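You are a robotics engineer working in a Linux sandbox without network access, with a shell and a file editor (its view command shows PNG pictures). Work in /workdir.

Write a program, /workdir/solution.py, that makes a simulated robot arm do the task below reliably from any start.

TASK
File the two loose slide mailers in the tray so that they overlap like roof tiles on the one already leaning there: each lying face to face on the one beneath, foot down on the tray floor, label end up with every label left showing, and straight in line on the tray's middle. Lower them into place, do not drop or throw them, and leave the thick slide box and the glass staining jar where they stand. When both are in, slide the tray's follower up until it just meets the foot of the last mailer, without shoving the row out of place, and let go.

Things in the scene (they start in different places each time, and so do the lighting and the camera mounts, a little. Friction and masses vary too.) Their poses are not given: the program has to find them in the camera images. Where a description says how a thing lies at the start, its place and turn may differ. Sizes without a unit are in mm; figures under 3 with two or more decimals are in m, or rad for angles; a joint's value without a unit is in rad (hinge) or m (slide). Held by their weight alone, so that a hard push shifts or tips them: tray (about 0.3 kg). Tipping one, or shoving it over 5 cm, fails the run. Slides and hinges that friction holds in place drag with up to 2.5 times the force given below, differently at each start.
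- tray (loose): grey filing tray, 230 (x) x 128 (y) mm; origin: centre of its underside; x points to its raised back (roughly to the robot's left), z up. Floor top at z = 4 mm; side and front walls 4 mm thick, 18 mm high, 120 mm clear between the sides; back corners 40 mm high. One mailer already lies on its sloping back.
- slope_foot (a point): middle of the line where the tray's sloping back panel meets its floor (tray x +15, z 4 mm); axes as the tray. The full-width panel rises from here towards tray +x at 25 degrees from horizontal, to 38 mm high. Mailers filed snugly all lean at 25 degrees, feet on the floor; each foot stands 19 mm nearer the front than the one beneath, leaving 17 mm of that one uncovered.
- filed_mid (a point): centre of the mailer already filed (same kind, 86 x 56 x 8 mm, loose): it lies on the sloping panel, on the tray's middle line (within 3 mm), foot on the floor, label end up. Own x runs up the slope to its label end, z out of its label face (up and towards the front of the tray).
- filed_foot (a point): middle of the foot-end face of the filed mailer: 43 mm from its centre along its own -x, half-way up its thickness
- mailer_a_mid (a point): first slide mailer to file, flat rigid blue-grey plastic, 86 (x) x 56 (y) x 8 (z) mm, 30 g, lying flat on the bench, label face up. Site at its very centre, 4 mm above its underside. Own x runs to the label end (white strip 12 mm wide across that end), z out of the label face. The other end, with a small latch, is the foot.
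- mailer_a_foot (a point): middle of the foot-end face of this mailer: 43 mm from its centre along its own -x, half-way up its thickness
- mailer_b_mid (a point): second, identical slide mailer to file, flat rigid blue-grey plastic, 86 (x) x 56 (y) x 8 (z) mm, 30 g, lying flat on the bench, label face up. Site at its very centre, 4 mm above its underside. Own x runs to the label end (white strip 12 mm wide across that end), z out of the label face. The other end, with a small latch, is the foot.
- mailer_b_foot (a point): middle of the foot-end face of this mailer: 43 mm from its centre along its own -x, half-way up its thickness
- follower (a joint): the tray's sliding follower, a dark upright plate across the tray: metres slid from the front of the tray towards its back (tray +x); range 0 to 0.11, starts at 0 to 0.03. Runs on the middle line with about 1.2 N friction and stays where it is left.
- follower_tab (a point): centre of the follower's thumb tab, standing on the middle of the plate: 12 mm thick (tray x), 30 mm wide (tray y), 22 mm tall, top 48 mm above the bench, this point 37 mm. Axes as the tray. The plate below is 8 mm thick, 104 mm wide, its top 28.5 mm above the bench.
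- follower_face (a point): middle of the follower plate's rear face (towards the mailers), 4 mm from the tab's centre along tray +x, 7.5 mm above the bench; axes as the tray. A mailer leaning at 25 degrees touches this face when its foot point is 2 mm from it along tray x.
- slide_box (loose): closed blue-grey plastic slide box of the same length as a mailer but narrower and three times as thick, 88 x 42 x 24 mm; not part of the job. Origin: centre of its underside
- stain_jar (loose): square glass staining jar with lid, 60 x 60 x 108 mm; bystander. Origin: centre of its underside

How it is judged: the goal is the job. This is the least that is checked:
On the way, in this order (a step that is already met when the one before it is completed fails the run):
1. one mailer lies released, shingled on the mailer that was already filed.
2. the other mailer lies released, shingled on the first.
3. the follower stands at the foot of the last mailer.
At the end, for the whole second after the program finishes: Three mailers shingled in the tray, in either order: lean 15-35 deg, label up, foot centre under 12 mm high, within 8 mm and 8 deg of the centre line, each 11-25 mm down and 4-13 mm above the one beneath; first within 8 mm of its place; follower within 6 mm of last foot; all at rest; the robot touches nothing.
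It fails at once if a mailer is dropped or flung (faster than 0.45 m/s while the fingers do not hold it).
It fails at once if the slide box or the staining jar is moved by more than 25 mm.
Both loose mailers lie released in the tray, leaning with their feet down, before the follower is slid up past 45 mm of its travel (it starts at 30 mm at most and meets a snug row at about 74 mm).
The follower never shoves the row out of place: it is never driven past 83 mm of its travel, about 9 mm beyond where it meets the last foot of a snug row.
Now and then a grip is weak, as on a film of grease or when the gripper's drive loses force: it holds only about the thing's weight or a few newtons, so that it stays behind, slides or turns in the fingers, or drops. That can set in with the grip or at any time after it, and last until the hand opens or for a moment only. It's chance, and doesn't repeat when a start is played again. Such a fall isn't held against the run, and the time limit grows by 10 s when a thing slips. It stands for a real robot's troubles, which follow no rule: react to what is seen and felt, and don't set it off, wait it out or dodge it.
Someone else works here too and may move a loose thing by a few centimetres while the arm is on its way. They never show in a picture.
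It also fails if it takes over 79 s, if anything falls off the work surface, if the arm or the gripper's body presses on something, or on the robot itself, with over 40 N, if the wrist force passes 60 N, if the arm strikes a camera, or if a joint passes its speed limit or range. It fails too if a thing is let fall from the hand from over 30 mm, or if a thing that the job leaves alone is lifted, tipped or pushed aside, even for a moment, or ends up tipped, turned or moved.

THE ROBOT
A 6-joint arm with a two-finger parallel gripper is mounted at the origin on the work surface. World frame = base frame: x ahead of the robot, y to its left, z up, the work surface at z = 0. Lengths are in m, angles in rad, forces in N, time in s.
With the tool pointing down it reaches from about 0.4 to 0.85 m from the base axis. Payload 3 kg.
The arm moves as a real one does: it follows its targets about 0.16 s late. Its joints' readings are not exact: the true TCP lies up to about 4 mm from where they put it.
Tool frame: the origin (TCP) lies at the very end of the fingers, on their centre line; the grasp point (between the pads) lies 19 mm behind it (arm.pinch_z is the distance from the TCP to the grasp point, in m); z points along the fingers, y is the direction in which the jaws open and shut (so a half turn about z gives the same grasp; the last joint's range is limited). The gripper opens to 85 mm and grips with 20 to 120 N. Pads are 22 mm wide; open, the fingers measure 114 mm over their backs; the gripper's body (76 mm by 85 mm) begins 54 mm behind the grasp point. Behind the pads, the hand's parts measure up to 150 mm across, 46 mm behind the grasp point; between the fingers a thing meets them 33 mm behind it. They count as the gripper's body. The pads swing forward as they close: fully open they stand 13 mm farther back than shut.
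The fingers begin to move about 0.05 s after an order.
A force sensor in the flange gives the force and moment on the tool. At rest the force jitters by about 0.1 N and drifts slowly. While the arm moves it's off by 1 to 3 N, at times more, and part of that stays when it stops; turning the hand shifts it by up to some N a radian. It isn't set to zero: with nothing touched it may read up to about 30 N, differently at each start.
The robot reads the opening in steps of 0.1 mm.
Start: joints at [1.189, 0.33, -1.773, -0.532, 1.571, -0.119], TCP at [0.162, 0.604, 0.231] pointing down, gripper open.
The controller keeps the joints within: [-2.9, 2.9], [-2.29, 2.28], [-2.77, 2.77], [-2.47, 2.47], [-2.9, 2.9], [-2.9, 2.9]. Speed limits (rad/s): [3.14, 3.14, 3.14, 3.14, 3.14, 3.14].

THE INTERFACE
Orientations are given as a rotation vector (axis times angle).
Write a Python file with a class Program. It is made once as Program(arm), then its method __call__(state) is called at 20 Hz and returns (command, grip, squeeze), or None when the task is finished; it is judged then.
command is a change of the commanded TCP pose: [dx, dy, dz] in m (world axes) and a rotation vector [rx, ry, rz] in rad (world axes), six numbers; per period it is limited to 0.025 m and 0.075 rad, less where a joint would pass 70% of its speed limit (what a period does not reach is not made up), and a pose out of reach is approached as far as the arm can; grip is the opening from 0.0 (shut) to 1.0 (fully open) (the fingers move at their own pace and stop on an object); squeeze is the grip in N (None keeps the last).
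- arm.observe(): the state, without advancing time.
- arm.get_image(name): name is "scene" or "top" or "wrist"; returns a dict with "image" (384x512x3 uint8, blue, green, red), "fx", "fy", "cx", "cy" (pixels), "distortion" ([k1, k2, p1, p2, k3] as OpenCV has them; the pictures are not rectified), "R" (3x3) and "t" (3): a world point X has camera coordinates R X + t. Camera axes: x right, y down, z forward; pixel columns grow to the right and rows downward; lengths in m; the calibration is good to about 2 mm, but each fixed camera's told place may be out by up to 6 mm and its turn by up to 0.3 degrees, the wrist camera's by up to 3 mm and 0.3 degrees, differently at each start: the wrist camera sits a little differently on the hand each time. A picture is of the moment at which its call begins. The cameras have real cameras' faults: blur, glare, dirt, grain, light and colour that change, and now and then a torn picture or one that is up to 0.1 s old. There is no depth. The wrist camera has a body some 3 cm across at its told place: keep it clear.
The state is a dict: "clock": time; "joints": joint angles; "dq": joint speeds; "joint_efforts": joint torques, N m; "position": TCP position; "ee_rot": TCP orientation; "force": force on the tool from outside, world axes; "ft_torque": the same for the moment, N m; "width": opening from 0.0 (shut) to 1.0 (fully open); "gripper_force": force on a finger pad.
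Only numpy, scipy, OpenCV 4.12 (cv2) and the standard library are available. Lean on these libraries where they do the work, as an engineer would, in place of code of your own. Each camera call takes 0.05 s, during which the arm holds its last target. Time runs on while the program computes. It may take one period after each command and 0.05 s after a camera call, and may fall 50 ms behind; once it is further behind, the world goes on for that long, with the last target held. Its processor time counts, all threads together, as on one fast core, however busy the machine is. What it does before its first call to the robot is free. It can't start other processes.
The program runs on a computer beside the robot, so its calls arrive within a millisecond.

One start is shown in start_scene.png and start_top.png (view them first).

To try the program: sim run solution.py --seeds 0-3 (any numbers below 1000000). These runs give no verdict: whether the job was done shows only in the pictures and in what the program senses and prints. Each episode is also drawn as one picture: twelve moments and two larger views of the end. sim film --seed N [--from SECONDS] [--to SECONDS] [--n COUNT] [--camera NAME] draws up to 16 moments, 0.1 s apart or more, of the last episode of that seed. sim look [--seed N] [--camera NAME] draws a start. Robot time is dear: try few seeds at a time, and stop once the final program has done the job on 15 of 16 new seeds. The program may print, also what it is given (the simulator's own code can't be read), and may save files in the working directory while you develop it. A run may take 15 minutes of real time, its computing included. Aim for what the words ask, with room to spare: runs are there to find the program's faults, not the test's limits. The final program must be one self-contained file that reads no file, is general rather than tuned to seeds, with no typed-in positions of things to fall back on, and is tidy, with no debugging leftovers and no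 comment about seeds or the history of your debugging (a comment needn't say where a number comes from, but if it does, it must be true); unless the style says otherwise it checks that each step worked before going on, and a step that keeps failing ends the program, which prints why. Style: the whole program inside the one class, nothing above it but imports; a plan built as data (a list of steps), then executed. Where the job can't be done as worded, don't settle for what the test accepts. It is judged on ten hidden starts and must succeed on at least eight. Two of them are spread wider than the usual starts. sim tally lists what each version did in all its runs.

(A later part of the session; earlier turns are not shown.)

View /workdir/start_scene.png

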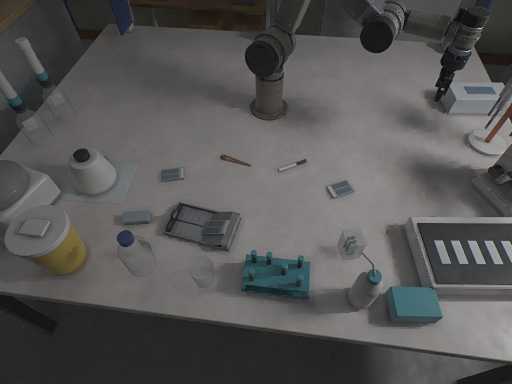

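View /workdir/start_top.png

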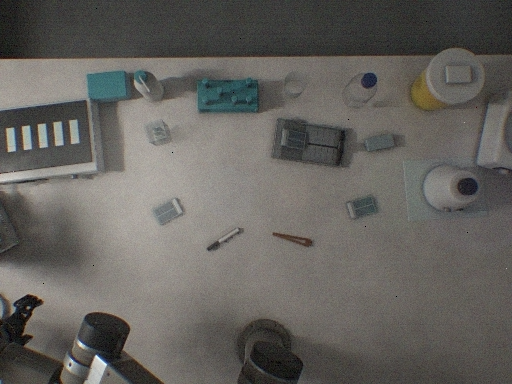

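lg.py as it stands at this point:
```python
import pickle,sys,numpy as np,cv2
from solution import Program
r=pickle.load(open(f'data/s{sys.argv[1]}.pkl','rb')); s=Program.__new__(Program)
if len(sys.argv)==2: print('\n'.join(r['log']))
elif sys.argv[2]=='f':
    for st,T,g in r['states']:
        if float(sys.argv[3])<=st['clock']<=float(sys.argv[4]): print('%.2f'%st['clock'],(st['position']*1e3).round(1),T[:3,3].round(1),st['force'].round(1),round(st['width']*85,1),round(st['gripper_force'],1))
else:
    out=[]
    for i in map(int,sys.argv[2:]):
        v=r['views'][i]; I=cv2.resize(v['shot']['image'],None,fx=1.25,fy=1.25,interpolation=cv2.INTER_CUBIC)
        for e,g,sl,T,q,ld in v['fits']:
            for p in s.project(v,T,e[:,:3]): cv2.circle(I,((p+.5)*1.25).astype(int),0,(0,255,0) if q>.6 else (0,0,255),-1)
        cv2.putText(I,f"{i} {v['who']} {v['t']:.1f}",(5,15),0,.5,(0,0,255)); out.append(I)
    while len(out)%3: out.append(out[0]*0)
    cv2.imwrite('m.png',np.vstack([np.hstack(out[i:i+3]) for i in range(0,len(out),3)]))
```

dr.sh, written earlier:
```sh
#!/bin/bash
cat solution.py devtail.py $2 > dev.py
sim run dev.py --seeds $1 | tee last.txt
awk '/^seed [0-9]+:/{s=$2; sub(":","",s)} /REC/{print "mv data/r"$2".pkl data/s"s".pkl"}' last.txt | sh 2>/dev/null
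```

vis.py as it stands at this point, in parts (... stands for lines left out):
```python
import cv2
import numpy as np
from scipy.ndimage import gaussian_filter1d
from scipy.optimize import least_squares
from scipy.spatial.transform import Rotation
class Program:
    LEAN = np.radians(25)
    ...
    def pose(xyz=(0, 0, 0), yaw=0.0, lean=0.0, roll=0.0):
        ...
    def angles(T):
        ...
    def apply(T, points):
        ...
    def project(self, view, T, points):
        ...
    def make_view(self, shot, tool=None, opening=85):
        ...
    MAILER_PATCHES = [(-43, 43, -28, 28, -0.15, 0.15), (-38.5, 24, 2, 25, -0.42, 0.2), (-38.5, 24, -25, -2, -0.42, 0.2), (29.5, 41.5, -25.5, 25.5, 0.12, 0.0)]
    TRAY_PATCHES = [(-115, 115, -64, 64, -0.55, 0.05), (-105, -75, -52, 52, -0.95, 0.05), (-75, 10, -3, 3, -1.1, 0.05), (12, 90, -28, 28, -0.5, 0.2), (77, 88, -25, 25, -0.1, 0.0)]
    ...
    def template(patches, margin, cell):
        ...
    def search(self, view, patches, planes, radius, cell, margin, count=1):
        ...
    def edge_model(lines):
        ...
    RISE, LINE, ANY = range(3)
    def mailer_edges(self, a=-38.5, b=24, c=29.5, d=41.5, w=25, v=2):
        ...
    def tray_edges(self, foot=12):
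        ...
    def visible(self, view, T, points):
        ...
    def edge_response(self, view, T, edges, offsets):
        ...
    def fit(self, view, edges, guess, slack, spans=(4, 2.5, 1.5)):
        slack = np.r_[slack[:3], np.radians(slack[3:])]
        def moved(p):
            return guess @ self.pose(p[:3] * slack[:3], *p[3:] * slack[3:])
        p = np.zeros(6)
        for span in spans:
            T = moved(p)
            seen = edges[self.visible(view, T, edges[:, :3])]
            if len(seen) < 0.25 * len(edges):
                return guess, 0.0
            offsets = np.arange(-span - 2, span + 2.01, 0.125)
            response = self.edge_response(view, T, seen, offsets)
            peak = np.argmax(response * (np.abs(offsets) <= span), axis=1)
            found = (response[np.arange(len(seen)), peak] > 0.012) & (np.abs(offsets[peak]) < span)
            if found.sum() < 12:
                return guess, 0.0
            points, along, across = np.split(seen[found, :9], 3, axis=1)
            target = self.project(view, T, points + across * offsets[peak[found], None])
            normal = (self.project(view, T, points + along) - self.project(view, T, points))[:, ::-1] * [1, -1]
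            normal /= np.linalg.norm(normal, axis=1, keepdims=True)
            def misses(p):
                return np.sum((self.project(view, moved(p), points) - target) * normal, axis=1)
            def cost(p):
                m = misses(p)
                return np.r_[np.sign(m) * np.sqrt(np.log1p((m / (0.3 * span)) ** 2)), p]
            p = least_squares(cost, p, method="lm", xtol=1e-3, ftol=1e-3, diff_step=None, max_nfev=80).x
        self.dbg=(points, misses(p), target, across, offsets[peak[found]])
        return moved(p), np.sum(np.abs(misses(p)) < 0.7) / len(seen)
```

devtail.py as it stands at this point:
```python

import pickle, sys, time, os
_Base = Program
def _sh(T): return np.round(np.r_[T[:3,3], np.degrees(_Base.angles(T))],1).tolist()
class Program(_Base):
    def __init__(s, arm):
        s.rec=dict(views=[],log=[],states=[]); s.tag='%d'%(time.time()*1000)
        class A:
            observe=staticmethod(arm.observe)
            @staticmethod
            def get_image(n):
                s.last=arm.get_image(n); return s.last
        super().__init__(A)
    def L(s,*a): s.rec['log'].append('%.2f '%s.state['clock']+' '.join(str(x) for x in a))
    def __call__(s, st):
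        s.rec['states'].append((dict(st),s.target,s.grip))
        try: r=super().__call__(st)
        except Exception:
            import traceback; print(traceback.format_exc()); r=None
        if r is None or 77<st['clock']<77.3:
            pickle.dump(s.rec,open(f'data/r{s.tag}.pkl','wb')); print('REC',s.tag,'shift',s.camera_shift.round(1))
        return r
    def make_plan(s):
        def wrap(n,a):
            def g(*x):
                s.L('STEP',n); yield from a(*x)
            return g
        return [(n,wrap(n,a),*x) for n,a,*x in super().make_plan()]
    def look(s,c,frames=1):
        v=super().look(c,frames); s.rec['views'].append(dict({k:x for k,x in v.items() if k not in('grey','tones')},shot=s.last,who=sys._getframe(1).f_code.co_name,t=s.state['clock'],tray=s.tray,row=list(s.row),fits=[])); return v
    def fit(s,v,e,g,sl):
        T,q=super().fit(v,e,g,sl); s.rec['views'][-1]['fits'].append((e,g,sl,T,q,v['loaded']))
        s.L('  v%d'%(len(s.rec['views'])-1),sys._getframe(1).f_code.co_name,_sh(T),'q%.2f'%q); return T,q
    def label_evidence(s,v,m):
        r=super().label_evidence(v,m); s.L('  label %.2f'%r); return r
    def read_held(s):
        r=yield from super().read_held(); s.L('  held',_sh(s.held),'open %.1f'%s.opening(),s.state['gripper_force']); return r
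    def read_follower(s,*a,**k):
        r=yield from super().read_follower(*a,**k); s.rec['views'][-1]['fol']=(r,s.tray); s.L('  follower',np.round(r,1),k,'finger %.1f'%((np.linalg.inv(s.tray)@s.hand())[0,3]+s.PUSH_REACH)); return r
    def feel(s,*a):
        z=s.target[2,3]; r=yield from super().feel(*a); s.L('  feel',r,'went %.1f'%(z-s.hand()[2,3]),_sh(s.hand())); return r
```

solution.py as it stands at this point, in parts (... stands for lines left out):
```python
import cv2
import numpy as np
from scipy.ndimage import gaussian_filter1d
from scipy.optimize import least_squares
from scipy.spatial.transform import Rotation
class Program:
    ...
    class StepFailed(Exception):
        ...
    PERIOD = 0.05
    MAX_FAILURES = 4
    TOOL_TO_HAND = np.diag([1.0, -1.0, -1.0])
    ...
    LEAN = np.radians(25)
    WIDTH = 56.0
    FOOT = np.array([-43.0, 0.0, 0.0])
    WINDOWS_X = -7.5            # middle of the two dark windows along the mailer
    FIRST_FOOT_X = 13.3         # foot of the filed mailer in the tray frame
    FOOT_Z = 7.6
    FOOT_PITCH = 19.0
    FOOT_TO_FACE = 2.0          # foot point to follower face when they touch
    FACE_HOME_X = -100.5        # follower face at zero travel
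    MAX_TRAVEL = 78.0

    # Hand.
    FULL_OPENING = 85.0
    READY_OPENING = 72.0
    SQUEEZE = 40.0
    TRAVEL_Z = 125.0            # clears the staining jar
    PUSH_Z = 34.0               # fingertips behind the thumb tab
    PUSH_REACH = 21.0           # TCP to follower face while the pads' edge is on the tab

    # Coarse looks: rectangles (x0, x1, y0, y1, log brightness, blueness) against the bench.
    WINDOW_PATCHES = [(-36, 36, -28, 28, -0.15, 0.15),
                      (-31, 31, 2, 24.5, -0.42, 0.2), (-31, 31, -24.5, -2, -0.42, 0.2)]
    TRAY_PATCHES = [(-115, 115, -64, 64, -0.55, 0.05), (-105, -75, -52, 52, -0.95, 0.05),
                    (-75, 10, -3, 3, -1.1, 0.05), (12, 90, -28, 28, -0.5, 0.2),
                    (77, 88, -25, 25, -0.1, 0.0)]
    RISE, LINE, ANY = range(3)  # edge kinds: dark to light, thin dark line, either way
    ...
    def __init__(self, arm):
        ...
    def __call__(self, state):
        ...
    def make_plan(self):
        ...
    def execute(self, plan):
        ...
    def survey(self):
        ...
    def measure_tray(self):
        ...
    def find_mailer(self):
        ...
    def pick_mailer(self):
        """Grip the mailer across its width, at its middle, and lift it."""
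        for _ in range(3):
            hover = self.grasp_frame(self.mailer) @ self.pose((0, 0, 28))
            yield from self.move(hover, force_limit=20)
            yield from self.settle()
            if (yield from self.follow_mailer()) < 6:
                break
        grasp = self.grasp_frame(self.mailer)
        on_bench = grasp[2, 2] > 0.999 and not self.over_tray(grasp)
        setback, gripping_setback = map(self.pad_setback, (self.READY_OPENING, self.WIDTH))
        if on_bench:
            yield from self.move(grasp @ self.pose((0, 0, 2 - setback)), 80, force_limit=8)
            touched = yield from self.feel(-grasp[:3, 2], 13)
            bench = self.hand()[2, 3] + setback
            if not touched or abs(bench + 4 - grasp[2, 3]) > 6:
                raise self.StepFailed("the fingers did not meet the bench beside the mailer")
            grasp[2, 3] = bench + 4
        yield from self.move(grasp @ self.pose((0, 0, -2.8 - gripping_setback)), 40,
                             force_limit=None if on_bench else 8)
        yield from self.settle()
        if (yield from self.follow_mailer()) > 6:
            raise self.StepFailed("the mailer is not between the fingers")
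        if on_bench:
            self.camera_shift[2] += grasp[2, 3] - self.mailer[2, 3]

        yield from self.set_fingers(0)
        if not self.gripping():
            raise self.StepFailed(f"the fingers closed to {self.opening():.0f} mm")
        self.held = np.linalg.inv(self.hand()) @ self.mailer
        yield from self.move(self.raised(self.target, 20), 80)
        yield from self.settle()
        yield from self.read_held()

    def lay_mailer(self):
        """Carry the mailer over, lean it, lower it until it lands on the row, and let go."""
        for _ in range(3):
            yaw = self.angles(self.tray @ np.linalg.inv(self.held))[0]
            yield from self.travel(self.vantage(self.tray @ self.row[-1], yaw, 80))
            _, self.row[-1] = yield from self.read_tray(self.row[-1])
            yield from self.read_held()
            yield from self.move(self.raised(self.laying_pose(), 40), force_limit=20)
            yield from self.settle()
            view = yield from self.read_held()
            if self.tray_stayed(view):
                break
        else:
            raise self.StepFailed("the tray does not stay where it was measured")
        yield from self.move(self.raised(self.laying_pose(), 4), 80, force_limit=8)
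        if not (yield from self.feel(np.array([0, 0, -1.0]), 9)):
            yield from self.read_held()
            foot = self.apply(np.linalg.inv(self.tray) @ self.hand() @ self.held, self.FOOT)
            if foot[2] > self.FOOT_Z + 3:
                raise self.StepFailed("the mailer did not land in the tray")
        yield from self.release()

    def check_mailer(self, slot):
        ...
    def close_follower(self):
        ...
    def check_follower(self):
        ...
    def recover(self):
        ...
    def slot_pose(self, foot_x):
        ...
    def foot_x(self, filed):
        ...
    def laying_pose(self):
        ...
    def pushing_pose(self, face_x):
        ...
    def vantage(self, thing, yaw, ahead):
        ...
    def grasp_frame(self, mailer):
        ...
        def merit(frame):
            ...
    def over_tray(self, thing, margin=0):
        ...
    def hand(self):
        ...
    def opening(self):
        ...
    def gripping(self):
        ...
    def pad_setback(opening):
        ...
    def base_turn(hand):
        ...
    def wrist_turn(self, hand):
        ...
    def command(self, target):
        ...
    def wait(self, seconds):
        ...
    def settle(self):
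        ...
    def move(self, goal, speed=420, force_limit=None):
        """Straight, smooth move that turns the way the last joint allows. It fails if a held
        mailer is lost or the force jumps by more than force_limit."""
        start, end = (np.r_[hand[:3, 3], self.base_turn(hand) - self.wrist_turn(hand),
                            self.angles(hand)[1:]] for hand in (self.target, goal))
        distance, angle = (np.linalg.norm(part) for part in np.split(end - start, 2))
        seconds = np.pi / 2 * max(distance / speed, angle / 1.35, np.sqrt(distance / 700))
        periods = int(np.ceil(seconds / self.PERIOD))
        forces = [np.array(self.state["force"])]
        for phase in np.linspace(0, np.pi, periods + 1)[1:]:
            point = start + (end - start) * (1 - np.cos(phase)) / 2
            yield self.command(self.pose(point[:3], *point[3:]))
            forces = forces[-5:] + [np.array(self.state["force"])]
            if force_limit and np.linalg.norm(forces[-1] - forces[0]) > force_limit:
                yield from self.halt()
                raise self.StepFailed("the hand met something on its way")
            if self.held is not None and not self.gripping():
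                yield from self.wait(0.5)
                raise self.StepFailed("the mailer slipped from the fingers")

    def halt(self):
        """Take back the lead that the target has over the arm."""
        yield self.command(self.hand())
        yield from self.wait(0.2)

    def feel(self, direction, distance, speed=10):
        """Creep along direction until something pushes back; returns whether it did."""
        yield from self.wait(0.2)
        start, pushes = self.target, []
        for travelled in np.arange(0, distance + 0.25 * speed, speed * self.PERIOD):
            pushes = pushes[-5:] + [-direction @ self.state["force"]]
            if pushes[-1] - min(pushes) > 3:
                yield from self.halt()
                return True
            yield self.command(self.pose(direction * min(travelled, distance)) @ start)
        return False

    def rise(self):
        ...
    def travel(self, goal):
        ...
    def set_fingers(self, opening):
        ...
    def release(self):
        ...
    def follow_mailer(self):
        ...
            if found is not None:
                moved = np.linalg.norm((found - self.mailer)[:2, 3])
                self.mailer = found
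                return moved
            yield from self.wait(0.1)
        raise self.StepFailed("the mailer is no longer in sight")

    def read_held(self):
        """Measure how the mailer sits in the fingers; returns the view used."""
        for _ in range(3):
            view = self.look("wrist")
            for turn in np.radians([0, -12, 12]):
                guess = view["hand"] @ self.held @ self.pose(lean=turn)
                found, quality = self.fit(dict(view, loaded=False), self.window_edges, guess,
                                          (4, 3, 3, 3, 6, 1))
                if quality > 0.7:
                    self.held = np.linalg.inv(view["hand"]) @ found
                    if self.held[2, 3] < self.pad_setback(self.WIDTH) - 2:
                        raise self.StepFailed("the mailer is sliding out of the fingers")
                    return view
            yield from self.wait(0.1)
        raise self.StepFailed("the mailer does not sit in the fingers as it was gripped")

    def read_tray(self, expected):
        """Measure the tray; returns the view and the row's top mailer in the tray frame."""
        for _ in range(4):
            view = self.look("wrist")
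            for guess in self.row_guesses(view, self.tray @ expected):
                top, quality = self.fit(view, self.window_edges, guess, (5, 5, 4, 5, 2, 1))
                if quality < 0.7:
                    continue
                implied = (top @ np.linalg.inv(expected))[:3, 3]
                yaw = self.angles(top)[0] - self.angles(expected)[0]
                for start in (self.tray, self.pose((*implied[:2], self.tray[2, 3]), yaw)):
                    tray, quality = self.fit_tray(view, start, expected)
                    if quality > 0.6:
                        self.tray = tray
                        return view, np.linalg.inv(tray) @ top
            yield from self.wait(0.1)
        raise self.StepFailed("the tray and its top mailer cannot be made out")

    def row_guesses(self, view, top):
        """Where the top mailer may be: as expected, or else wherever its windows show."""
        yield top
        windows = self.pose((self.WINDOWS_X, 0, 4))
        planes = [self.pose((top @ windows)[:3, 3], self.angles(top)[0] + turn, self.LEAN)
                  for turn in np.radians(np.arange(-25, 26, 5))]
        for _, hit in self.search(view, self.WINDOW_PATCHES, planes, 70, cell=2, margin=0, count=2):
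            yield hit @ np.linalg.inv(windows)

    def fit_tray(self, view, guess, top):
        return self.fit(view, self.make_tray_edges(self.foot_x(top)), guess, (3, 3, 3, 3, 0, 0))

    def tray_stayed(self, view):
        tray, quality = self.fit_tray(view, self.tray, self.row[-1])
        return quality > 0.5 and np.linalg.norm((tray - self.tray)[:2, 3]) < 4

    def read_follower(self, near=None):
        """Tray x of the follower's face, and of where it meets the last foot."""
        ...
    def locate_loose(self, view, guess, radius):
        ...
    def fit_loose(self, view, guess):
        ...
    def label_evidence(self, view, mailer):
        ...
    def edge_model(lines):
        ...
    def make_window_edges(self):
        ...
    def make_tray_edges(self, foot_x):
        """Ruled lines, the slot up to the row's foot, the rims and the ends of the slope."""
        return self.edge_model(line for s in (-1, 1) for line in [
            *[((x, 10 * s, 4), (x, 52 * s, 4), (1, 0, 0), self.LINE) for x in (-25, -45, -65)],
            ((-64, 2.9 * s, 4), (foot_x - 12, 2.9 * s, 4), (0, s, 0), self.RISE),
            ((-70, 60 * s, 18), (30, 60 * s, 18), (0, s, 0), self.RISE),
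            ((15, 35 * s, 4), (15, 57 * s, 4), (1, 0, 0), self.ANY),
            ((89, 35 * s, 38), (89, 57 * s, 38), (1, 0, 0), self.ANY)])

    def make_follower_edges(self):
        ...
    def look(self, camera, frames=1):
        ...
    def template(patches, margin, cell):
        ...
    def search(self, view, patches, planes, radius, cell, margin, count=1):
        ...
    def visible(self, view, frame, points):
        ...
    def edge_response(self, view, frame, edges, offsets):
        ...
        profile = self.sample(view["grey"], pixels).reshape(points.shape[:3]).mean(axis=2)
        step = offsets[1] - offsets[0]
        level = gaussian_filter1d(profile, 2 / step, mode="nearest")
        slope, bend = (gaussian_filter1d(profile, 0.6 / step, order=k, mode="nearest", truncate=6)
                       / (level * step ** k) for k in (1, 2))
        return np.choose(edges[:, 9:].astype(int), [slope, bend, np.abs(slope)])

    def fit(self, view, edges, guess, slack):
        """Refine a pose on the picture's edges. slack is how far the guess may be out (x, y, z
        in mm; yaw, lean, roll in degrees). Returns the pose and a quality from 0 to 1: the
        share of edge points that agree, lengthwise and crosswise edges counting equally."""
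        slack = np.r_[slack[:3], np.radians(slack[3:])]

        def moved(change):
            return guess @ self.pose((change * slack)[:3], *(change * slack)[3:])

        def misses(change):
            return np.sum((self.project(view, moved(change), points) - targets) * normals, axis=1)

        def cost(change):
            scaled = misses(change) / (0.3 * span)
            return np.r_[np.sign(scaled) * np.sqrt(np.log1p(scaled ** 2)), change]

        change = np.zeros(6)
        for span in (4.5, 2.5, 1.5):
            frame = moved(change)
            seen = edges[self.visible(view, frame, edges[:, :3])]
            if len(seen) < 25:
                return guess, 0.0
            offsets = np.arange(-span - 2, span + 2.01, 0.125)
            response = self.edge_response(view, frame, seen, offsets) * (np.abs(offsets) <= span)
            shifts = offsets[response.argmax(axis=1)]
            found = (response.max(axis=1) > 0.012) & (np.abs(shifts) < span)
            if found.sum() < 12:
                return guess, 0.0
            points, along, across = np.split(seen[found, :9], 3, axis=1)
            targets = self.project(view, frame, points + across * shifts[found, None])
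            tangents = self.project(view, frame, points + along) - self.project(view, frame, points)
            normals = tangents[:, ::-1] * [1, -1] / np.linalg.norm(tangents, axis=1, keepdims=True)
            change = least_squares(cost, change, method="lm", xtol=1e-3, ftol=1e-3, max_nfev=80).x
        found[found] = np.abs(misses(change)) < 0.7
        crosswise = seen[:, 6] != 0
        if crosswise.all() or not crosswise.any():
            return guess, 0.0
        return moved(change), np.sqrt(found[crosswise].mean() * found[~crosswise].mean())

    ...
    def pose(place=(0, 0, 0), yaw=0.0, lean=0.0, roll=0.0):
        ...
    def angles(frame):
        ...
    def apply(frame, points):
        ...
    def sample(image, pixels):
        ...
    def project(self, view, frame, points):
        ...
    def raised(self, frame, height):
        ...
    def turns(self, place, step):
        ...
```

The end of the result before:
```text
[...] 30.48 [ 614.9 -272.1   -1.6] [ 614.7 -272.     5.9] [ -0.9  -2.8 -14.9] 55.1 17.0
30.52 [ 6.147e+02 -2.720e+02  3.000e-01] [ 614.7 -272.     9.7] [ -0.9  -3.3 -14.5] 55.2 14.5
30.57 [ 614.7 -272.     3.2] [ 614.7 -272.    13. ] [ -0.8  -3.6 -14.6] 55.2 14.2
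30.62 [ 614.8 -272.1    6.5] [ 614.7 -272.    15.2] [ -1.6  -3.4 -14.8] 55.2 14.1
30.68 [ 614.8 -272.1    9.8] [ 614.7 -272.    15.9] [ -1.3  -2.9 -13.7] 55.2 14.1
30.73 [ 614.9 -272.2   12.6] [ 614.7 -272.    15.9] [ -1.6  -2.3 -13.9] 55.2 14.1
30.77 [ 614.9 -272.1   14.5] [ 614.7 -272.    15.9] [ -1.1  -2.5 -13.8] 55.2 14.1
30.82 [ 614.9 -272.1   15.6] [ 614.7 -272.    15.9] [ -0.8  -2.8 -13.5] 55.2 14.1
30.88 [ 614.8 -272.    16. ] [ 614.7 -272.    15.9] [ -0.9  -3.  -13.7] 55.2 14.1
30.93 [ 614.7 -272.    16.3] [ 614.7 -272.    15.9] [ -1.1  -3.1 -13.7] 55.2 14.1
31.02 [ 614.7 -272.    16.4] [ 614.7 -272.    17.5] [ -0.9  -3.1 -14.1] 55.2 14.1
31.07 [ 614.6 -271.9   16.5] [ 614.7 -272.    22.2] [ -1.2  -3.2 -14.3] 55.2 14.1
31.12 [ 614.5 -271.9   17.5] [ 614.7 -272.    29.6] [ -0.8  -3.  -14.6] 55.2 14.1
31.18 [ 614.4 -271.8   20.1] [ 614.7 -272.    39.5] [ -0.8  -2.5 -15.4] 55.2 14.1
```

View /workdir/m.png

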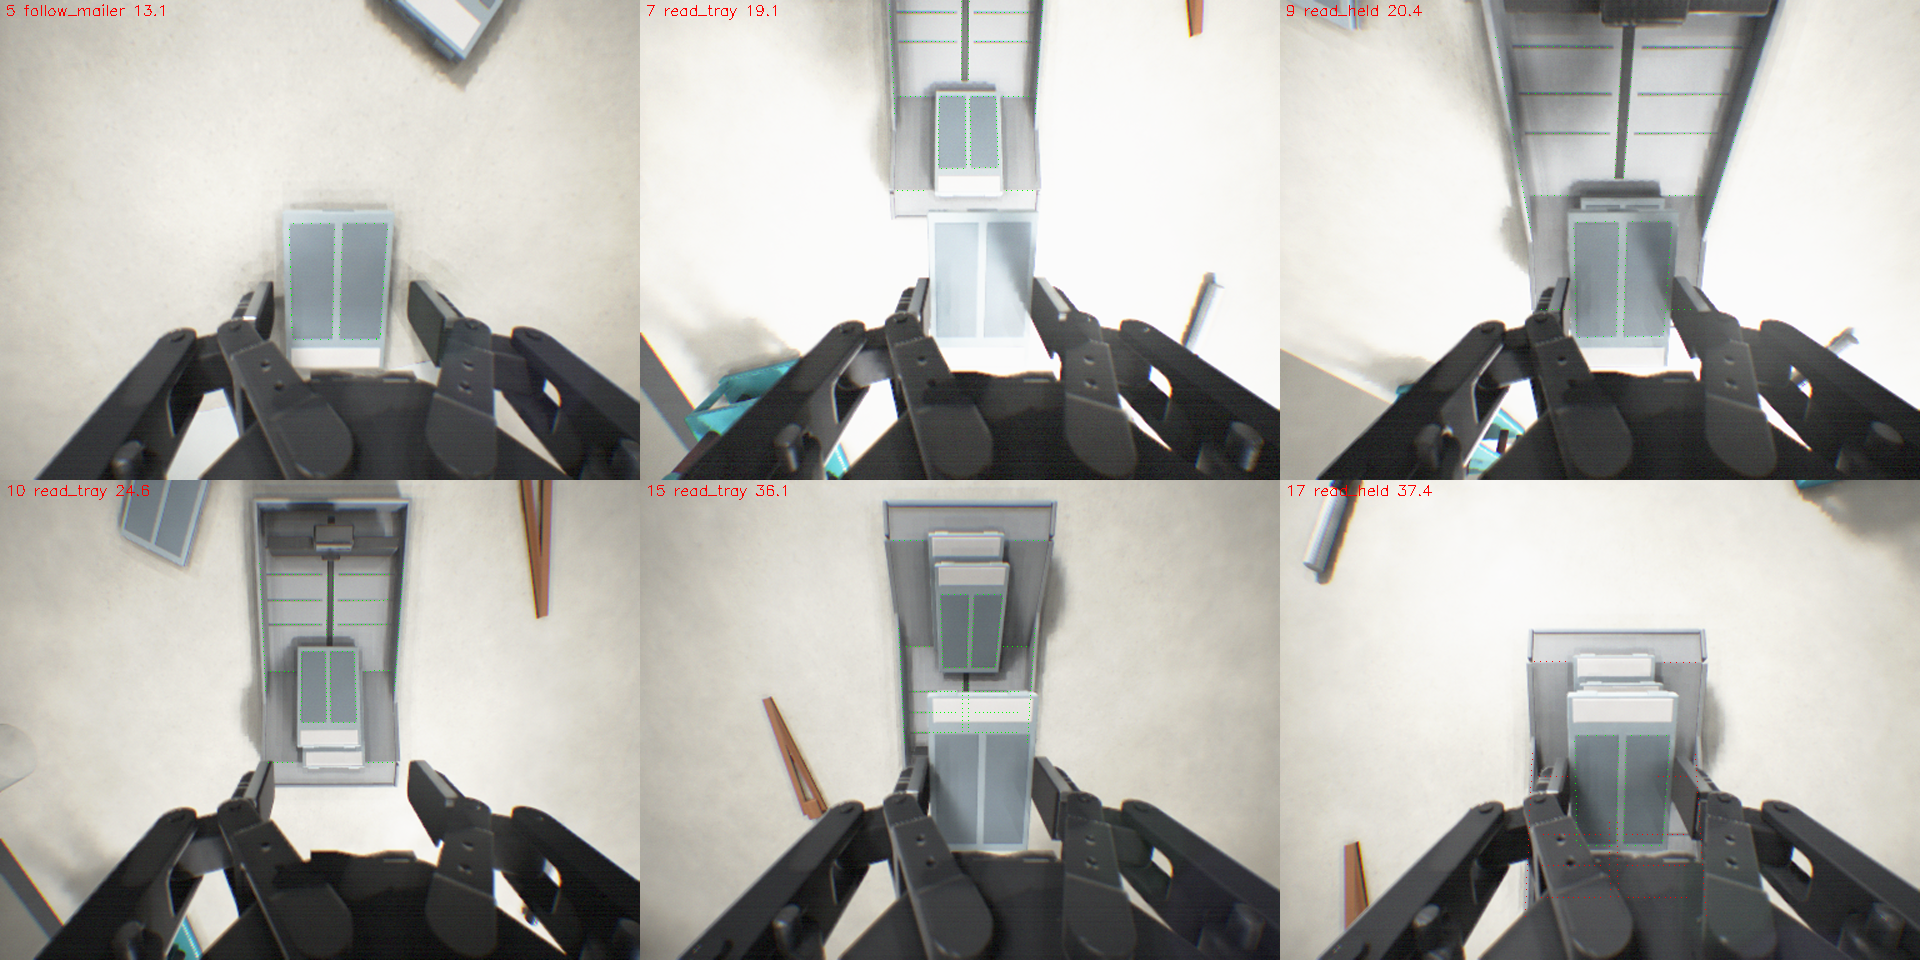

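```bash
cd /workdir; cat > rp.py <<'E'
import pickle,numpy as np,cv2
from solution import Program
np.set_printoptions(precision=2,suppress=True,linewidth=170)
s=Program.__new__(Program); s.window_edges=s.make_window_edges(); s.follower_edges=s.make_follower_edges()
def load(n): return pickle.load(open(f'data/s{n}.pkl','rb'))
def view(v):
    im=v['shot']['image'].astype('f4')+10; g=cv2.cvtColor(im,cv2.COLOR_BGR2GRAY)
    return dict(v,grey=g,tones=cv2.merge([np.log(g),cv2.GaussianBlur(np.log(im[...,0]/im[...,2]),(0,0),1)]))
def sh(T): return np.r_[T[:3,3],np.degrees(s.angles(T))]
E
python3 - <<'E'
from rp import *
r=load(0)
for i in (1,2,7,10,15,17,20):
    v=view(r['views'][i]); T=v['fits'][-1][3]; o=np.arange(-7,7,.125); out=[]
    for ln in [((115,-55,40),(115,55,40),(1,0,0),0)]+[l for k in(-1,1) for l in [((93,64*k,40),(112,64*k,40),(0,k,0),0),((48,64*k,21),(85,64*k,38.2),(0,k,0),0)]]:
        R=s.edge_response(v,T,s.edge_model([ln]),o).mean(0); out.append('+%.1f(%.2f) -%.1f(%.2f)|'%(o[R.argmax()],R.max(),o[R.argmin()],R.min()))
    print(i,*out)
cv2.imwrite('m.png',np.hstack([cv2.resize(r['views'][17]['shot']['image'][100:240,180:360],None,fx=5,fy=5,interpolation=cv2.INTER_CUBIC),cv2.resize(r['views'][15]['shot']['image'][0:140,180:360],None,fx=5,fy=5,interpolation=cv2.INTER_CUBIC)]))
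E
```

View /workdir/m.png

```text
1 +-5.1(0.19) --6.9(-0.08)| +-0.5(0.14) --5.1(-0.07)| +-3.8(0.06) --0.9(-0.05)| +-3.2(0.13) --5.1(-0.11)| +-0.5(0.17) --5.4(-0.02)|
2 +-4.8(0.16) --6.6(-0.12)| +-2.5(0.12) --7.0(-0.03)| +-0.1(0.04) --3.1(-0.08)| +-0.6(0.09) --2.5(-0.10)| +2.0(0.15) --2.9(-0.05)|
7 +-4.6(0.02) --0.6(-0.05)| +-0.5(0.05) --5.1(-0.04)| +-3.8(0.04) --1.1(-0.03)| +-2.9(0.06) --4.8(-0.05)| +-0.2(0.10) --5.0(-0.04)|
10 +-4.8(0.12) --6.8(-0.05)| +1.8(0.10) --6.4(-0.02)| +-3.8(0.04) --1.1(-0.04)| +-3.0(0.12) --5.1(-0.12)| +-0.4(0.17) --5.2(-0.04)|
15 +-5.1(0.20) --7.0(-0.07)| +-0.4(0.15) --5.1(-0.06)| +-3.8(0.06) --1.0(-0.04)| +-3.4(0.12) --5.2(-0.12)| +-0.5(0.19) --5.5(-0.03)|
17 +-5.5(0.16) --7.0(-0.02)| +0.8(0.11) --4.0(-0.06)| +-2.4(0.06) --4.0(-0.04)| +-4.9(0.11) --6.6(-0.10)| +-2.1(0.18) --7.0(-0.02)|
20 +-5.2(0.16) --7.0(-0.03)| +0.9(0.12) --3.9(-0.06)| +1.8(0.06) --3.9(-0.03)| +-4.8(0.11) --6.5(-0.10)| +-1.9(0.20) --6.9(-0.03)|
```

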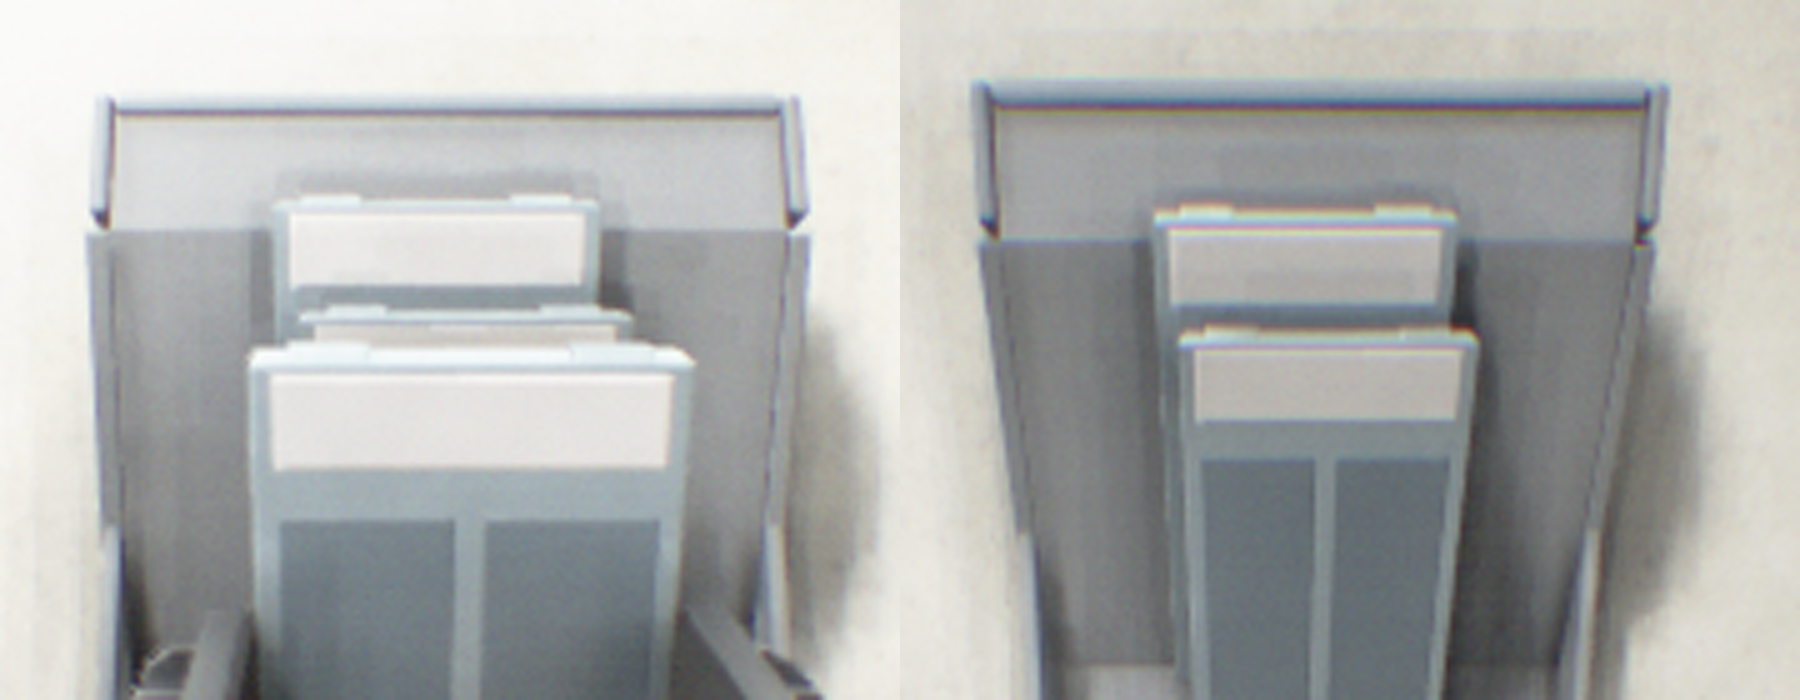

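```bash
cd /workdir; cat > ed.py <<'E'
def edit(*pairs):
    t=open('solution.py').read()
    for a,b in pairs:
        assert t.count(a)==1,(t.count(a),a)
        t=t.replace(a,b)
    open('solution.py','w').write(t)
E
python3 - <<'E'
from ed import edit
edit(('''            ((89, 35 * s, 38), (89, 57 * s, 38), (1, 0, 0), self.ANY)])''',
'''            ((89, 35 * s, 38), (89, 57 * s, 38), (1, 0, 0), self.ANY),
            ((109.2, 25 * s, 38.7), (109.2, 55 * s, 38.7), (1, 0, 0), self.LINE),
            ((92, 59.8 * s, 38.7), (107, 59.8 * s, 38.7), (0, s, 0), self.LINE),
            ((50, 63.5 * s, 22), (85, 63.5 * s, 38.2), (0, s, 0), self.ANY)])'''),
("the rims and the ends of the slope.","the rims, the slope and the back lip."),
('''        tray, quality = self.fit_tray(view, self.tray, self.row[-1])
        return quality > 0.5 and np.linalg.norm((tray - self.tray)[:2, 3]) < 4
''','''        """Whether a close view finds the tray where it was; if so, its place is refined."""
        edges = self.make_tray_edges(self.foot_x(self.row[-1]))
        tray, quality = self.fit(view, edges, self.tray, (1.5, 1.5, 1, 0.1, 0, 0), spans=(3, 1.5))
        stayed = quality > 0.55 and np.linalg.norm((tray - self.tray)[:2, 3]) < 4.5
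        if stayed:
            self.tray = tray
        return stayed
'''),
("def fit(self, view, edges, guess, slack):","def fit(self, view, edges, guess, slack, spans=(4.5, 2.5, 1.5)):"),
("for span in (4.5, 2.5, 1.5):","for span in spans:"),
("SQUEEZE = 40.0","SQUEEZE = 30.0"),
('''        for _ in range(3):
            yaw = self.angles(self.tray @ np.linalg.inv(self.held))[0]
            yield from self.travel(self.vantage(self.tray @ self.row[-1], yaw, 80))
            _, self.row[-1] = yield from self.read_tray(self.row[-1])
''','''        for attempt in range(3):
            before = self.tray
            yaw = self.angles(self.tray @ np.linalg.inv(self.held))[0]
            yield from self.travel(self.vantage(self.tray @ self.row[-1], yaw, 80))
            _, self.row[-1] = yield from self.read_tray(self.row[-1])
            confirmed = attempt > 0 and np.linalg.norm((self.tray - before)[:2, 3]) < 2
'''),
("            if self.tray_stayed(view):","            if self.tray_stayed(view) or confirmed:"),
('''        seconds = np.pi / 2 * max(distance / speed, angle / 1.35, np.sqrt(distance / 700))
        periods = int(np.ceil(seconds / self.PERIOD))
        forces = [np.array(self.state["force"])]
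        for phase in np.linspace(0, np.pi, periods + 1)[1:]:
            point = start + (end - start) * (1 - np.cos(phase)) / 2
''','''        ramp = np.clip(max(min(np.sqrt(distance / 1100), speed / 1100), angle), 0.1, 0.35)
        cruise = max(distance / speed, angle / 1.4, ramp)
        pace = np.convolve(*(np.ones(int(np.ceil(time / self.PERIOD))) for time in (cruise, ramp)))
        forces = [np.array(self.state["force"])]
        for share in np.cumsum(pace) / pace.sum():
            point = start + (end - start) * share
'''),
("speed=420","speed=350"),
('''        yield self.command(self.hand())
        yield from self.wait(0.2)
''','''        yield self.command(self.hand())
'''),
("distance, speed=10):","distance, speed=8):"),
("            if pushes[-1] - min(pushes) > 3:","            if pushes[-1] - min(pushes) > 2.5:"),
('''        yield from self.move(grasp @ self.pose((0, 0, -2.8 - gripping_setback)), 40,''','''        yield from self.move(grasp @ self.pose((0, 0, -2.8 - gripping_setback)), 50,'''),
("self.move(grasp @ self.pose((0, 0, 2 - setback)), 80","self.move(grasp @ self.pose((0, 0, 1.5 - setback)), 80"),
)
E
sed -i 's/77<st\[.clock.\]<77.3/77<st["clock"]<77.12/' devtail.py
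./dr.sh 0-1; python3 lg.py 0;python3 lg.py 1
```

```text
seed 0: ran (20.25 s, 0.45 s of it while the program computed)
  peaks (forces smoothed over 0.04 s; joint_speed as a share of its limit): {'wrist_N': 26.8, 'joint_speed': 0.56}
  printed:
    Traceback (most recent call last):
      File "/workdir/dev.py", line 761, in __call__
        try: r=super().__call__(st)
               ~~~~~~~~~~~~~~~~^^^^
      File "/workdir/dev.py", line 73, in __call__
        return next(self.commands, None)
      File "/workdir/dev.py", line 95, in execute
        yield from action(*arguments)
      File "/workdir/dev.py", line 770, in g
        s.L('STEP',n); yield from a(*x)
                       ^^^^^^^^^^^^^^^^
      File "/workdir/dev.py", line 206, in lay_mailer
        if self.tray_stayed(view) or confirmed:
           ~~~~~~~~~~~~~~~~^^^^^^
      File "/workdir/dev.py", line 496, in tray_stayed
        tray, quality = self.fit(view, edges, self.tray, (1.5, 1.5, 1, 0.1, 0, 0), spans=(3, 1.5))
                        ~~~~~~~~^^^^^^^^^^^^^^^^^^^^^^^^^^^^^^^^^^^^^^^^^^^^^^^^^^^^^^^^^^^^^^^^^^
    TypeError: Program.fit() got an unexpected keyword argument 'spans'
    
    REC 1799217593863 shift [ 2.5 -0.3 -1.2]
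seed 1: ran (18.77 s, 0.53 s of it while the program computed)
  peaks (forces smoothed over 0.04 s; joint_speed as a share of its limit): {'wrist_N': 15.74, 'joint_speed': 0.43}
  printed:
    Traceback (most recent call last):
      File "/workdir/dev.py", line 761, in __call__
        try: r=super().__call__(st)
               ~~~~~~~~~~~~~~~~^^^^
      File "/workdir/dev.py", line 73, in __call__
        return next(self.commands, None)
      File "/workdir/dev.py", line 95, in execute
        yield from action(*arguments)
      File "/workdir/dev.py", line 770, in g
        s.L('STEP',n); yield from a(*x)
                       ^^^^^^^^^^^^^^^^
      File "/workdir/dev.py", line 206, in lay_mailer
        if self.tray_stayed(view) or confirmed:
           ~~~~~~~~~~~~~~~~^^^^^^
      File "/workdir/dev.py", line 496, in tray_stayed
        tray, quality = self.fit(view, edges, self.tray, (1.5, 1.5, 1, 0.1, 0, 0), spans=(3, 1.5))
                        ~~~~~~~~^^^^^^^^^^^^^^^^^^^^^^^^^^^^^^^^^^^^^^^^^^^^^^^^^^^^^^^^^^^^^^^^^^
    TypeError: Program.fit() got an unexpected keyword argument 'spans'
    
    REC 1799217593866 shift [ 2.1 -2.8 -1.6]
seed 0 drawn, picture: /workdir/pics/film_5_0.png
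seed 1 drawn, picture: /workdir/pics/film_5_1.png
2 run
0.00 STEP survey
0.50 STEP measure tray
4.45   v1 read_tray [543.9, -58.4, 29.1, 71.0, 25.0, 0.2] q0.68
4.45   v1 read_tray [542.0, -64.0, 26.4, 71.1, 25.5, 0.4] q1.00
4.45   v1 fit_tray [527.0, -114.3, 1.2, 71.1, -0.0, 0.0] q1.00
6.60   v2 read_tray [540.5, -60.5, 25.8, 70.9, 26.2, 0.4] q1.00
6.60   v2 fit_tray [525.7, -111.0, 1.4, 71.2, -0.0, 0.0] q0.98
6.60 STEP find mailer 1
8.90   v3 fit_loose [535.2, -401.4, 5.0, 79.6, 1.4, -0.9] q1.00
8.90   v3 fit_loose [535.2, -401.5, 4.4, 79.5, -0.0, 0.0] q1.00
8.90   label 5.42
8.90   label 5.69
8.90 STEP pick mailer 1
9.95   v4 fit_loose [533.3, -416.0, 4.2, -100.5, 0.1, -0.0] q1.00
9.95   v4 fit_loose [533.3, -416.0, 4.2, -100.5, -0.0, 0.0] q1.00
11.90   feel True went 6.8 [533.6, -415.9, -9.4, 79.5, 0.0, -0.1]
12.60   v5 fit_loose [533.5, -415.9, 4.2, -100.5, -0.2, 0.0] q1.00
12.60   v5 fit_loose [533.4, -416.0, 4.0, -100.5, -0.0, 0.0] q1.00
13.60   v6 read_held [534.8, -415.3, 21.2, -100.4, -0.1, -0.3] q0.98
13.60   held [0.7, -1.2, 5.0, -179.9, -0.1, -0.3] open 54.6 31.723530292510986
13.60 STEP lay mailer 1
17.65   v7 read_tray [543.9, -62.0, 24.5, 70.9, 25.3, 0.2] q1.00
17.65   v7 fit_tray [529.2, -112.0, 0.1, 71.2, -0.0, 0.0] q0.98
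17.70   v8 read_held [567.2, 13.8, 130.5, 71.0, -0.1, -0.4] q1.00
17.70   held [0.9, -1.0, 5.0, 179.9, 0.0, -0.4] open 54.6 31.734851002693176
18.90   v9 read_held [540.4, -80.8, 66.8, 71.4, 24.0, -0.6] q1.00
18.90   held [1.3, -1.1, 5.1, -180.0, -0.8, -1.0] open 54.6 31.737504601478577
0.00 STEP survey
0.50 STEP measure tray
4.38   v1 read_tray [608.0, 42.5, 29.6, 108.3, 24.8, -0.4] q0.00
4.38   v1 read_tray [611.0, 33.2, 25.4, 108.5, 24.1, -0.3] q1.00
4.38   v1 fit_tray [624.4, -7.6, 2.6, 108.1, -0.0, 0.0] q0.28
4.38   v1 fit_tray [627.5, -16.8, 0.8, 108.5, -0.0, 0.0] q0.85
6.58   v2 read_tray [612.3, 30.8, 22.3, 108.6, 23.8, -0.6] q0.67
6.58   v2 read_tray [609.8, 38.1, 25.7, 108.5, 25.0, -0.5] q1.00
6.58   v2 fit_tray [626.6, -11.9, 0.8, 108.5, -0.0, 0.0] q0.91
6.58 STEP find mailer 1
8.57   v3 fit_loose [561.1, 367.5, 4.5, 50.9, -0.2, -2.6] q1.00
8.57   v3 fit_loose [561.0, 367.6, 5.0, 50.9, -0.0, 0.0] q1.00
8.57   label 4.67
8.57   label 5.11
8.57 STEP pick mailer 1
9.57   v4 fit_loose [551.9, 355.7, 4.2, -129.1, 0.2, 0.2] q1.00
9.57   v4 fit_loose [551.9, 355.7, 4.3, -129.0, -0.0, 0.0] q1.00
11.53   feel True went 7.0 [552.2, 356.0, -9.4, 51.0, 0.1, -0.0]
12.18   v5 fit_loose [552.0, 355.7, 4.2, -129.0, 0.4, 0.1] q1.00
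12.18   v5 fit_loose [552.0, 355.8, 4.4, -129.0, -0.0, 0.0] q1.00
13.18   v6 read_held [551.7, 354.4, 21.1, -129.0, 0.4, -0.3] q1.00
13.18   held [-1.5, -0.6, 4.8, -179.9, 0.5, -0.4] open 54.6 31.702435612678528
13.18 STEP lay mailer 1
16.18   v7 read_tray [614.1, 36.5, 24.1, 108.3, 25.1, 0.0] q1.00
16.18   v7 fit_tray [630.7, -13.3, -1.1, 108.5, -0.0, 0.0] q0.91
16.23   v8 read_held [586.1, 113.5, 130.3, 108.6, 1.0, -0.2] q0.99
16.23   held [-1.4, -0.9, 4.7, -180.0, 1.0, -0.2] open 54.6 31.70265018939972
17.43   v9 read_held [619.9, 18.8, 65.3, 108.4, 25.4, 0.1] q0.99
17.43   held [-1.5, -1.1, 4.0, 179.9, 1.6, -0.1] open 54.6 31.70734405517578
```

```bash
cd /workdir; sed -i 's/def fit(s,v,e,g,sl):/def fit(s,v,e,g,sl,**k):/; s/super().fit(v,e,g,sl)/super().fit(v,e,g,sl,**k)/' devtail.py
python3 - <<'E'
from ed import edit
t=open('solution.py').read()
a=t.index('    def read_held(self):'); b=t.index('    def row_guesses(')
edit((t[a:b],'''    def read_held(self):
        """Measure how the mailer sits in the fingers; returns the view used."""
        for _ in range(3):
            view = self.look("wrist")
            guesses = [view["hand"] @ self.held @ self.pose((slide, 0, 0), lean=np.radians(turn))
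                       for slide in (0, -6, 6) for turn in (0, -12, 12)]
            found, quality = self.best_fit(dict(view, loaded=False), self.window_edges, guesses,
                                           (4, 3, 3, 3, 6, 1))
            if quality > 0.72:
                self.held = np.linalg.inv(view["hand"]) @ found
                return view
            yield from self.wait(0.1)
        raise self.StepFailed("the mailer does not sit in the fingers as it was gripped")

    def read_tray(self, expected):
        """Measure the tray; returns the view and the row's top mailer in the tray frame."""
        edges = self.make_tray_edges(self.foot_x(expected))
        for _ in range(4):
            view = self.look("wrist")
            guesses = self.row_guesses(view, self.tray @ expected)
            top, quality = self.best_fit(view, self.window_edges, guesses, (5, 5, 4, 5, 2, 1))
            if quality > 0.72:
                implied = top @ np.linalg.inv(expected)
                implied = self.pose((*implied[:2, 3], self.tray[2, 3]), self.angles(implied)[0])
                tray, quality = self.best_fit(view, edges, (implied, self.tray), (3, 3, 3, 3, 0, 0))
                if quality > 0.55:
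                    self.tray = tray
                    return view, np.linalg.inv(tray) @ top
            yield from self.wait(0.1)
        raise self.StepFailed("the tray and its top mailer cannot be made out")

'''),
('''    def fit_tray(self, view, guess, top):
        return self.fit(view, self.make_tray_edges(self.foot_x(top)), guess, (3, 3, 3, 3, 0, 0))

''',''),
('''    def fit(self, view,''','''    def best_fit(self, view, edges, guesses, slack):
        """Fit from each guess in turn, stopping early at one that leaves no doubt."""
        fits = []
        for guess in guesses:
            fits.append(self.fit(view, edges, guess, slack))
            if fits[-1][1] > 0.85:
                break
        return max(fits, key=lambda fitted: fitted[1])

    def fit(self, view,'''))
E
./dr.sh 1; python3 lg.py 1
```

```text
seed 1: ran (47.47 s, 0.52 s of it while the program computed)
  peaks (forces smoothed over 0.04 s; joint_speed as a share of its limit): {'wrist_N': 24.72, 'joint_speed': 0.57}
  printed:
    Mailer 1 leaves 18.7 mm uncovered, -0.6 mm and +0.1 deg off the middle line, leaning 24 deg.
    Mailer 2 leaves 19.6 mm uncovered, -0.8 mm and +0.2 deg off the middle line, leaning 23 deg.
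    Follower at 69.8 mm of travel, gap -0.2 mm.
    Done: both mailers are filed and the follower is closed.
    REC 1799217888077 shift [ 2.1 -2.8 -0.8]
seed 1 drawn, picture: /workdir/pics/film_6_1.png
1 run
0.00 STEP survey
0.50 STEP measure tray
4.36   v1 best_fit [607.9, 42.5, 29.6, 108.3, 24.8, -0.5] q0.00
4.36   v1 best_fit [611.0, 33.2, 25.4, 108.5, 24.1, -0.3] q1.00
4.36   v1 best_fit [627.5, -16.8, 0.8, 108.5, -0.0, 0.0] q0.85
6.51   v2 best_fit [612.1, 31.4, 22.5, 108.6, 23.7, -0.6] q0.65
6.51   v2 best_fit [609.8, 38.0, 25.5, 108.5, 24.0, -0.5] q1.00
6.51   v2 best_fit [626.6, -11.9, 1.0, 108.5, -0.0, 0.0] q0.89
6.51 STEP find mailer 1
8.51   v3 fit_loose [561.1, 367.5, 4.8, 50.9, 0.1, -2.9] q1.00
8.51   v3 fit_loose [561.0, 367.6, 5.0, 50.9, -0.0, 0.0] q1.00
8.51   label 4.84
8.51   label 5.28
8.51 STEP pick mailer 1
9.51   v4 fit_loose [551.9, 355.7, 4.2, -129.0, 0.3, 0.3] q1.00
9.51   v4 fit_loose [552.0, 355.7, 4.4, -129.0, -0.0, 0.0] q1.00
11.51   feel True went 7.1 [552.4, 356.1, -9.4, 51.0, 0.1, -0.1]
12.16   v5 fit_loose [552.0, 355.7, 4.3, -129.0, 0.4, 0.1] q1.00
12.16   v5 fit_loose [552.1, 355.8, 4.5, -129.0, -0.0, 0.0] q1.00
13.16   v6 best_fit [551.6, 354.3, 20.9, -129.0, 0.3, -0.1] q1.00
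13.16   held [-1.6, -0.6, 4.6, -179.9, 0.4, -0.1] open 54.6 31.704715490341187
13.16 STEP lay mailer 1
16.11   v7 best_fit [614.1, 36.5, 23.8, 108.4, 25.0, -0.0] q1.00
16.11   v7 best_fit [630.7, -13.3, -1.0, 108.5, -0.0, 0.0] q0.93
16.16   v8 best_fit [586.2, 113.6, 130.1, 108.5, 0.9, -0.0] q0.97
16.16   held [-1.5, -1.0, 4.6, -180.0, 0.8, -0.1] open 54.6 31.71138346195221
17.36   v9 best_fit [619.9, 18.6, 65.4, 108.5, 25.6, -0.0] q1.00
17.36   held [-1.6, -1.2, 4.0, 180.0, 1.6, -0.1] open 54.6 31.71522617340088
17.36   v9 tray_stayed [629.4, -13.8, -1.5, 108.5, -0.0, 0.0] q0.90
19.11   feel True went 4.9 [620.4, 17.2, 19.0, -71.5, -23.3, 0.0]
19.71 STEP check mailer 1
21.36   v10 best_fit [620.1, 16.3, 24.0, 108.6, 23.8, 0.1] q1.00
21.36   v10 best_fit [629.6, -13.8, -1.2, 108.6, -0.0, 0.0] q0.94
21.36 STEP find mailer 2
24.36   v11 fit_loose [599.1, -349.5, 1.1, 83.6, -2.6, -1.4] q1.00
24.36   v11 fit_loose [599.0, -349.3, 2.3, 83.7, -0.0, 0.0] q1.00
24.36   label 4.74
24.36   label 5.06
24.36 STEP pick mailer 2
25.41   v12 fit_loose [597.8, -364.2, 1.8, -96.3, 0.5, 0.4] q1.00
25.41   v12 fit_loose [597.8, -364.1, 2.0, -96.3, -0.0, 0.0] q1.00
27.06   feel True went 4.6 [598.1, -364.0, -9.4, 83.7, 0.1, -0.0]
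27.76   v13 fit_loose [597.9, -364.0, 1.9, -96.3, 0.1, 0.3] q1.00
27.76   v13 fit_loose [597.9, -363.9, 2.0, -96.3, -0.0, 0.0] q1.00
28.76   v14 best_fit [598.6, -363.4, 21.1, -96.2, -0.1, -0.2] q1.00
28.76   held [0.6, -0.6, 4.7, -179.9, 0.0, -0.2] open 54.6 31.70385181903839
28.76 STEP lay mailer 2
32.26   v15 best_fit [621.1, 16.5, 24.4, 108.5, 24.4, 0.3] q1.00
32.26   v15 best_fit [630.5, -13.4, -0.3, 108.5, -0.0, 0.0] q0.96
32.31   v16 best_fit [594.0, 91.4, 130.9, 108.5, 0.4, -0.2] q0.99
32.31   held [0.8, -1.0, 5.0, 180.0, 0.4, -0.2] open 54.6 31.71545684337616
33.51   v17 best_fit [626.4, -0.8, 65.3, 108.5, 25.7, 0.3] q1.00
33.51   held [0.5, -1.2, 4.0, 179.9, 1.2, -0.1] open 54.6 31.717625856399536
33.51   v17 tray_stayed [629.3, -14.3, -0.5, 108.5, -0.0, 0.0] q0.94
35.36   feel True went 6.0 [626.5, -0.9, 19.7, -71.5, -23.7, 0.0]
35.96 STEP check mailer 2
37.66   v18 best_fit [627.2, -3.8, 24.2, 108.7, 23.5, -0.2] q1.00
37.66   v18 best_fit [629.7, -13.7, 0.2, 108.5, -0.0, 0.0] q0.90
37.66 STEP close follower
40.96   v19 best_fit [627.0, -4.0, 23.6, 108.5, 23.0, 0.2] q1.00
40.96   v19 best_fit [629.5, -14.0, -0.0, 108.6, -0.0, 0.0] q0.81
40.96   v19 best_fit [629.5, -14.0, 0.0, 108.6, -0.0, 0.0] q0.80
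40.96   follower [-87.6 -31.4] {} finger -33.3
41.91   v20 best_fit [626.1, -3.8, 23.3, 108.6, 23.1, 0.4] q1.00
41.91   v20 best_fit [628.5, -14.1, -0.6, 108.5, -0.0, 0.0] q0.90
41.91   follower [-87.8 -31.1] {} finger -94.5
43.76   v21 best_fit [626.6, -3.5, 23.8, 108.5, 22.9, 0.8] q1.00
43.76   v21 best_fit [629.1, -13.8, -0.6, 108.5, -0.0, 0.0] q0.76
43.76   v21 best_fit [629.1, -13.8, -0.6, 108.5, -0.0, 0.0] q0.75
43.76   follower [-57.1 -31.1] {'near': np.float64(-57.75)} finger -57.7
44.56   v22 best_fit [627.0, -3.5, 23.9, 108.5, 23.3, 0.9] q1.00
44.56   v22 best_fit [629.3, -13.5, -0.6, 108.7, -0.0, 0.0] q0.59
44.56   v22 best_fit [629.3, -13.5, -0.6, 108.7, -0.0, 0.0] q0.60
44.56   follower [-35.9 -31.3] {'near': np.float64(-36.064797707884104)} finger -36.5
45.01   v23 best_fit [627.1, -3.4, 23.7, 108.5, 23.6, 0.2] q1.00
45.01   v23 best_fit [629.5, -13.9, -0.5, 108.7, -0.0, 0.0] q0.59
45.01   v23 best_fit [629.5, -13.9, -0.5, 108.7, -0.0, 0.0] q0.59
45.01   follower [-31.2 -30.7] {'near': np.float64(-31.2814708155341)} finger -31.0
45.26 STEP check follower
46.06   v24 best_fit [627.0, -3.5, 23.7, 108.4, 23.5, 0.4] q1.00
46.06   v24 best_fit [629.3, -13.8, -0.0, 108.6, -0.0, 0.0] q0.66
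46.06   v24 best_fit [629.3, -13.8, -0.0, 108.6, -0.0, 0.0] q0.67
46.06   follower [-30.8 -30.9] {} finger -35.1
```

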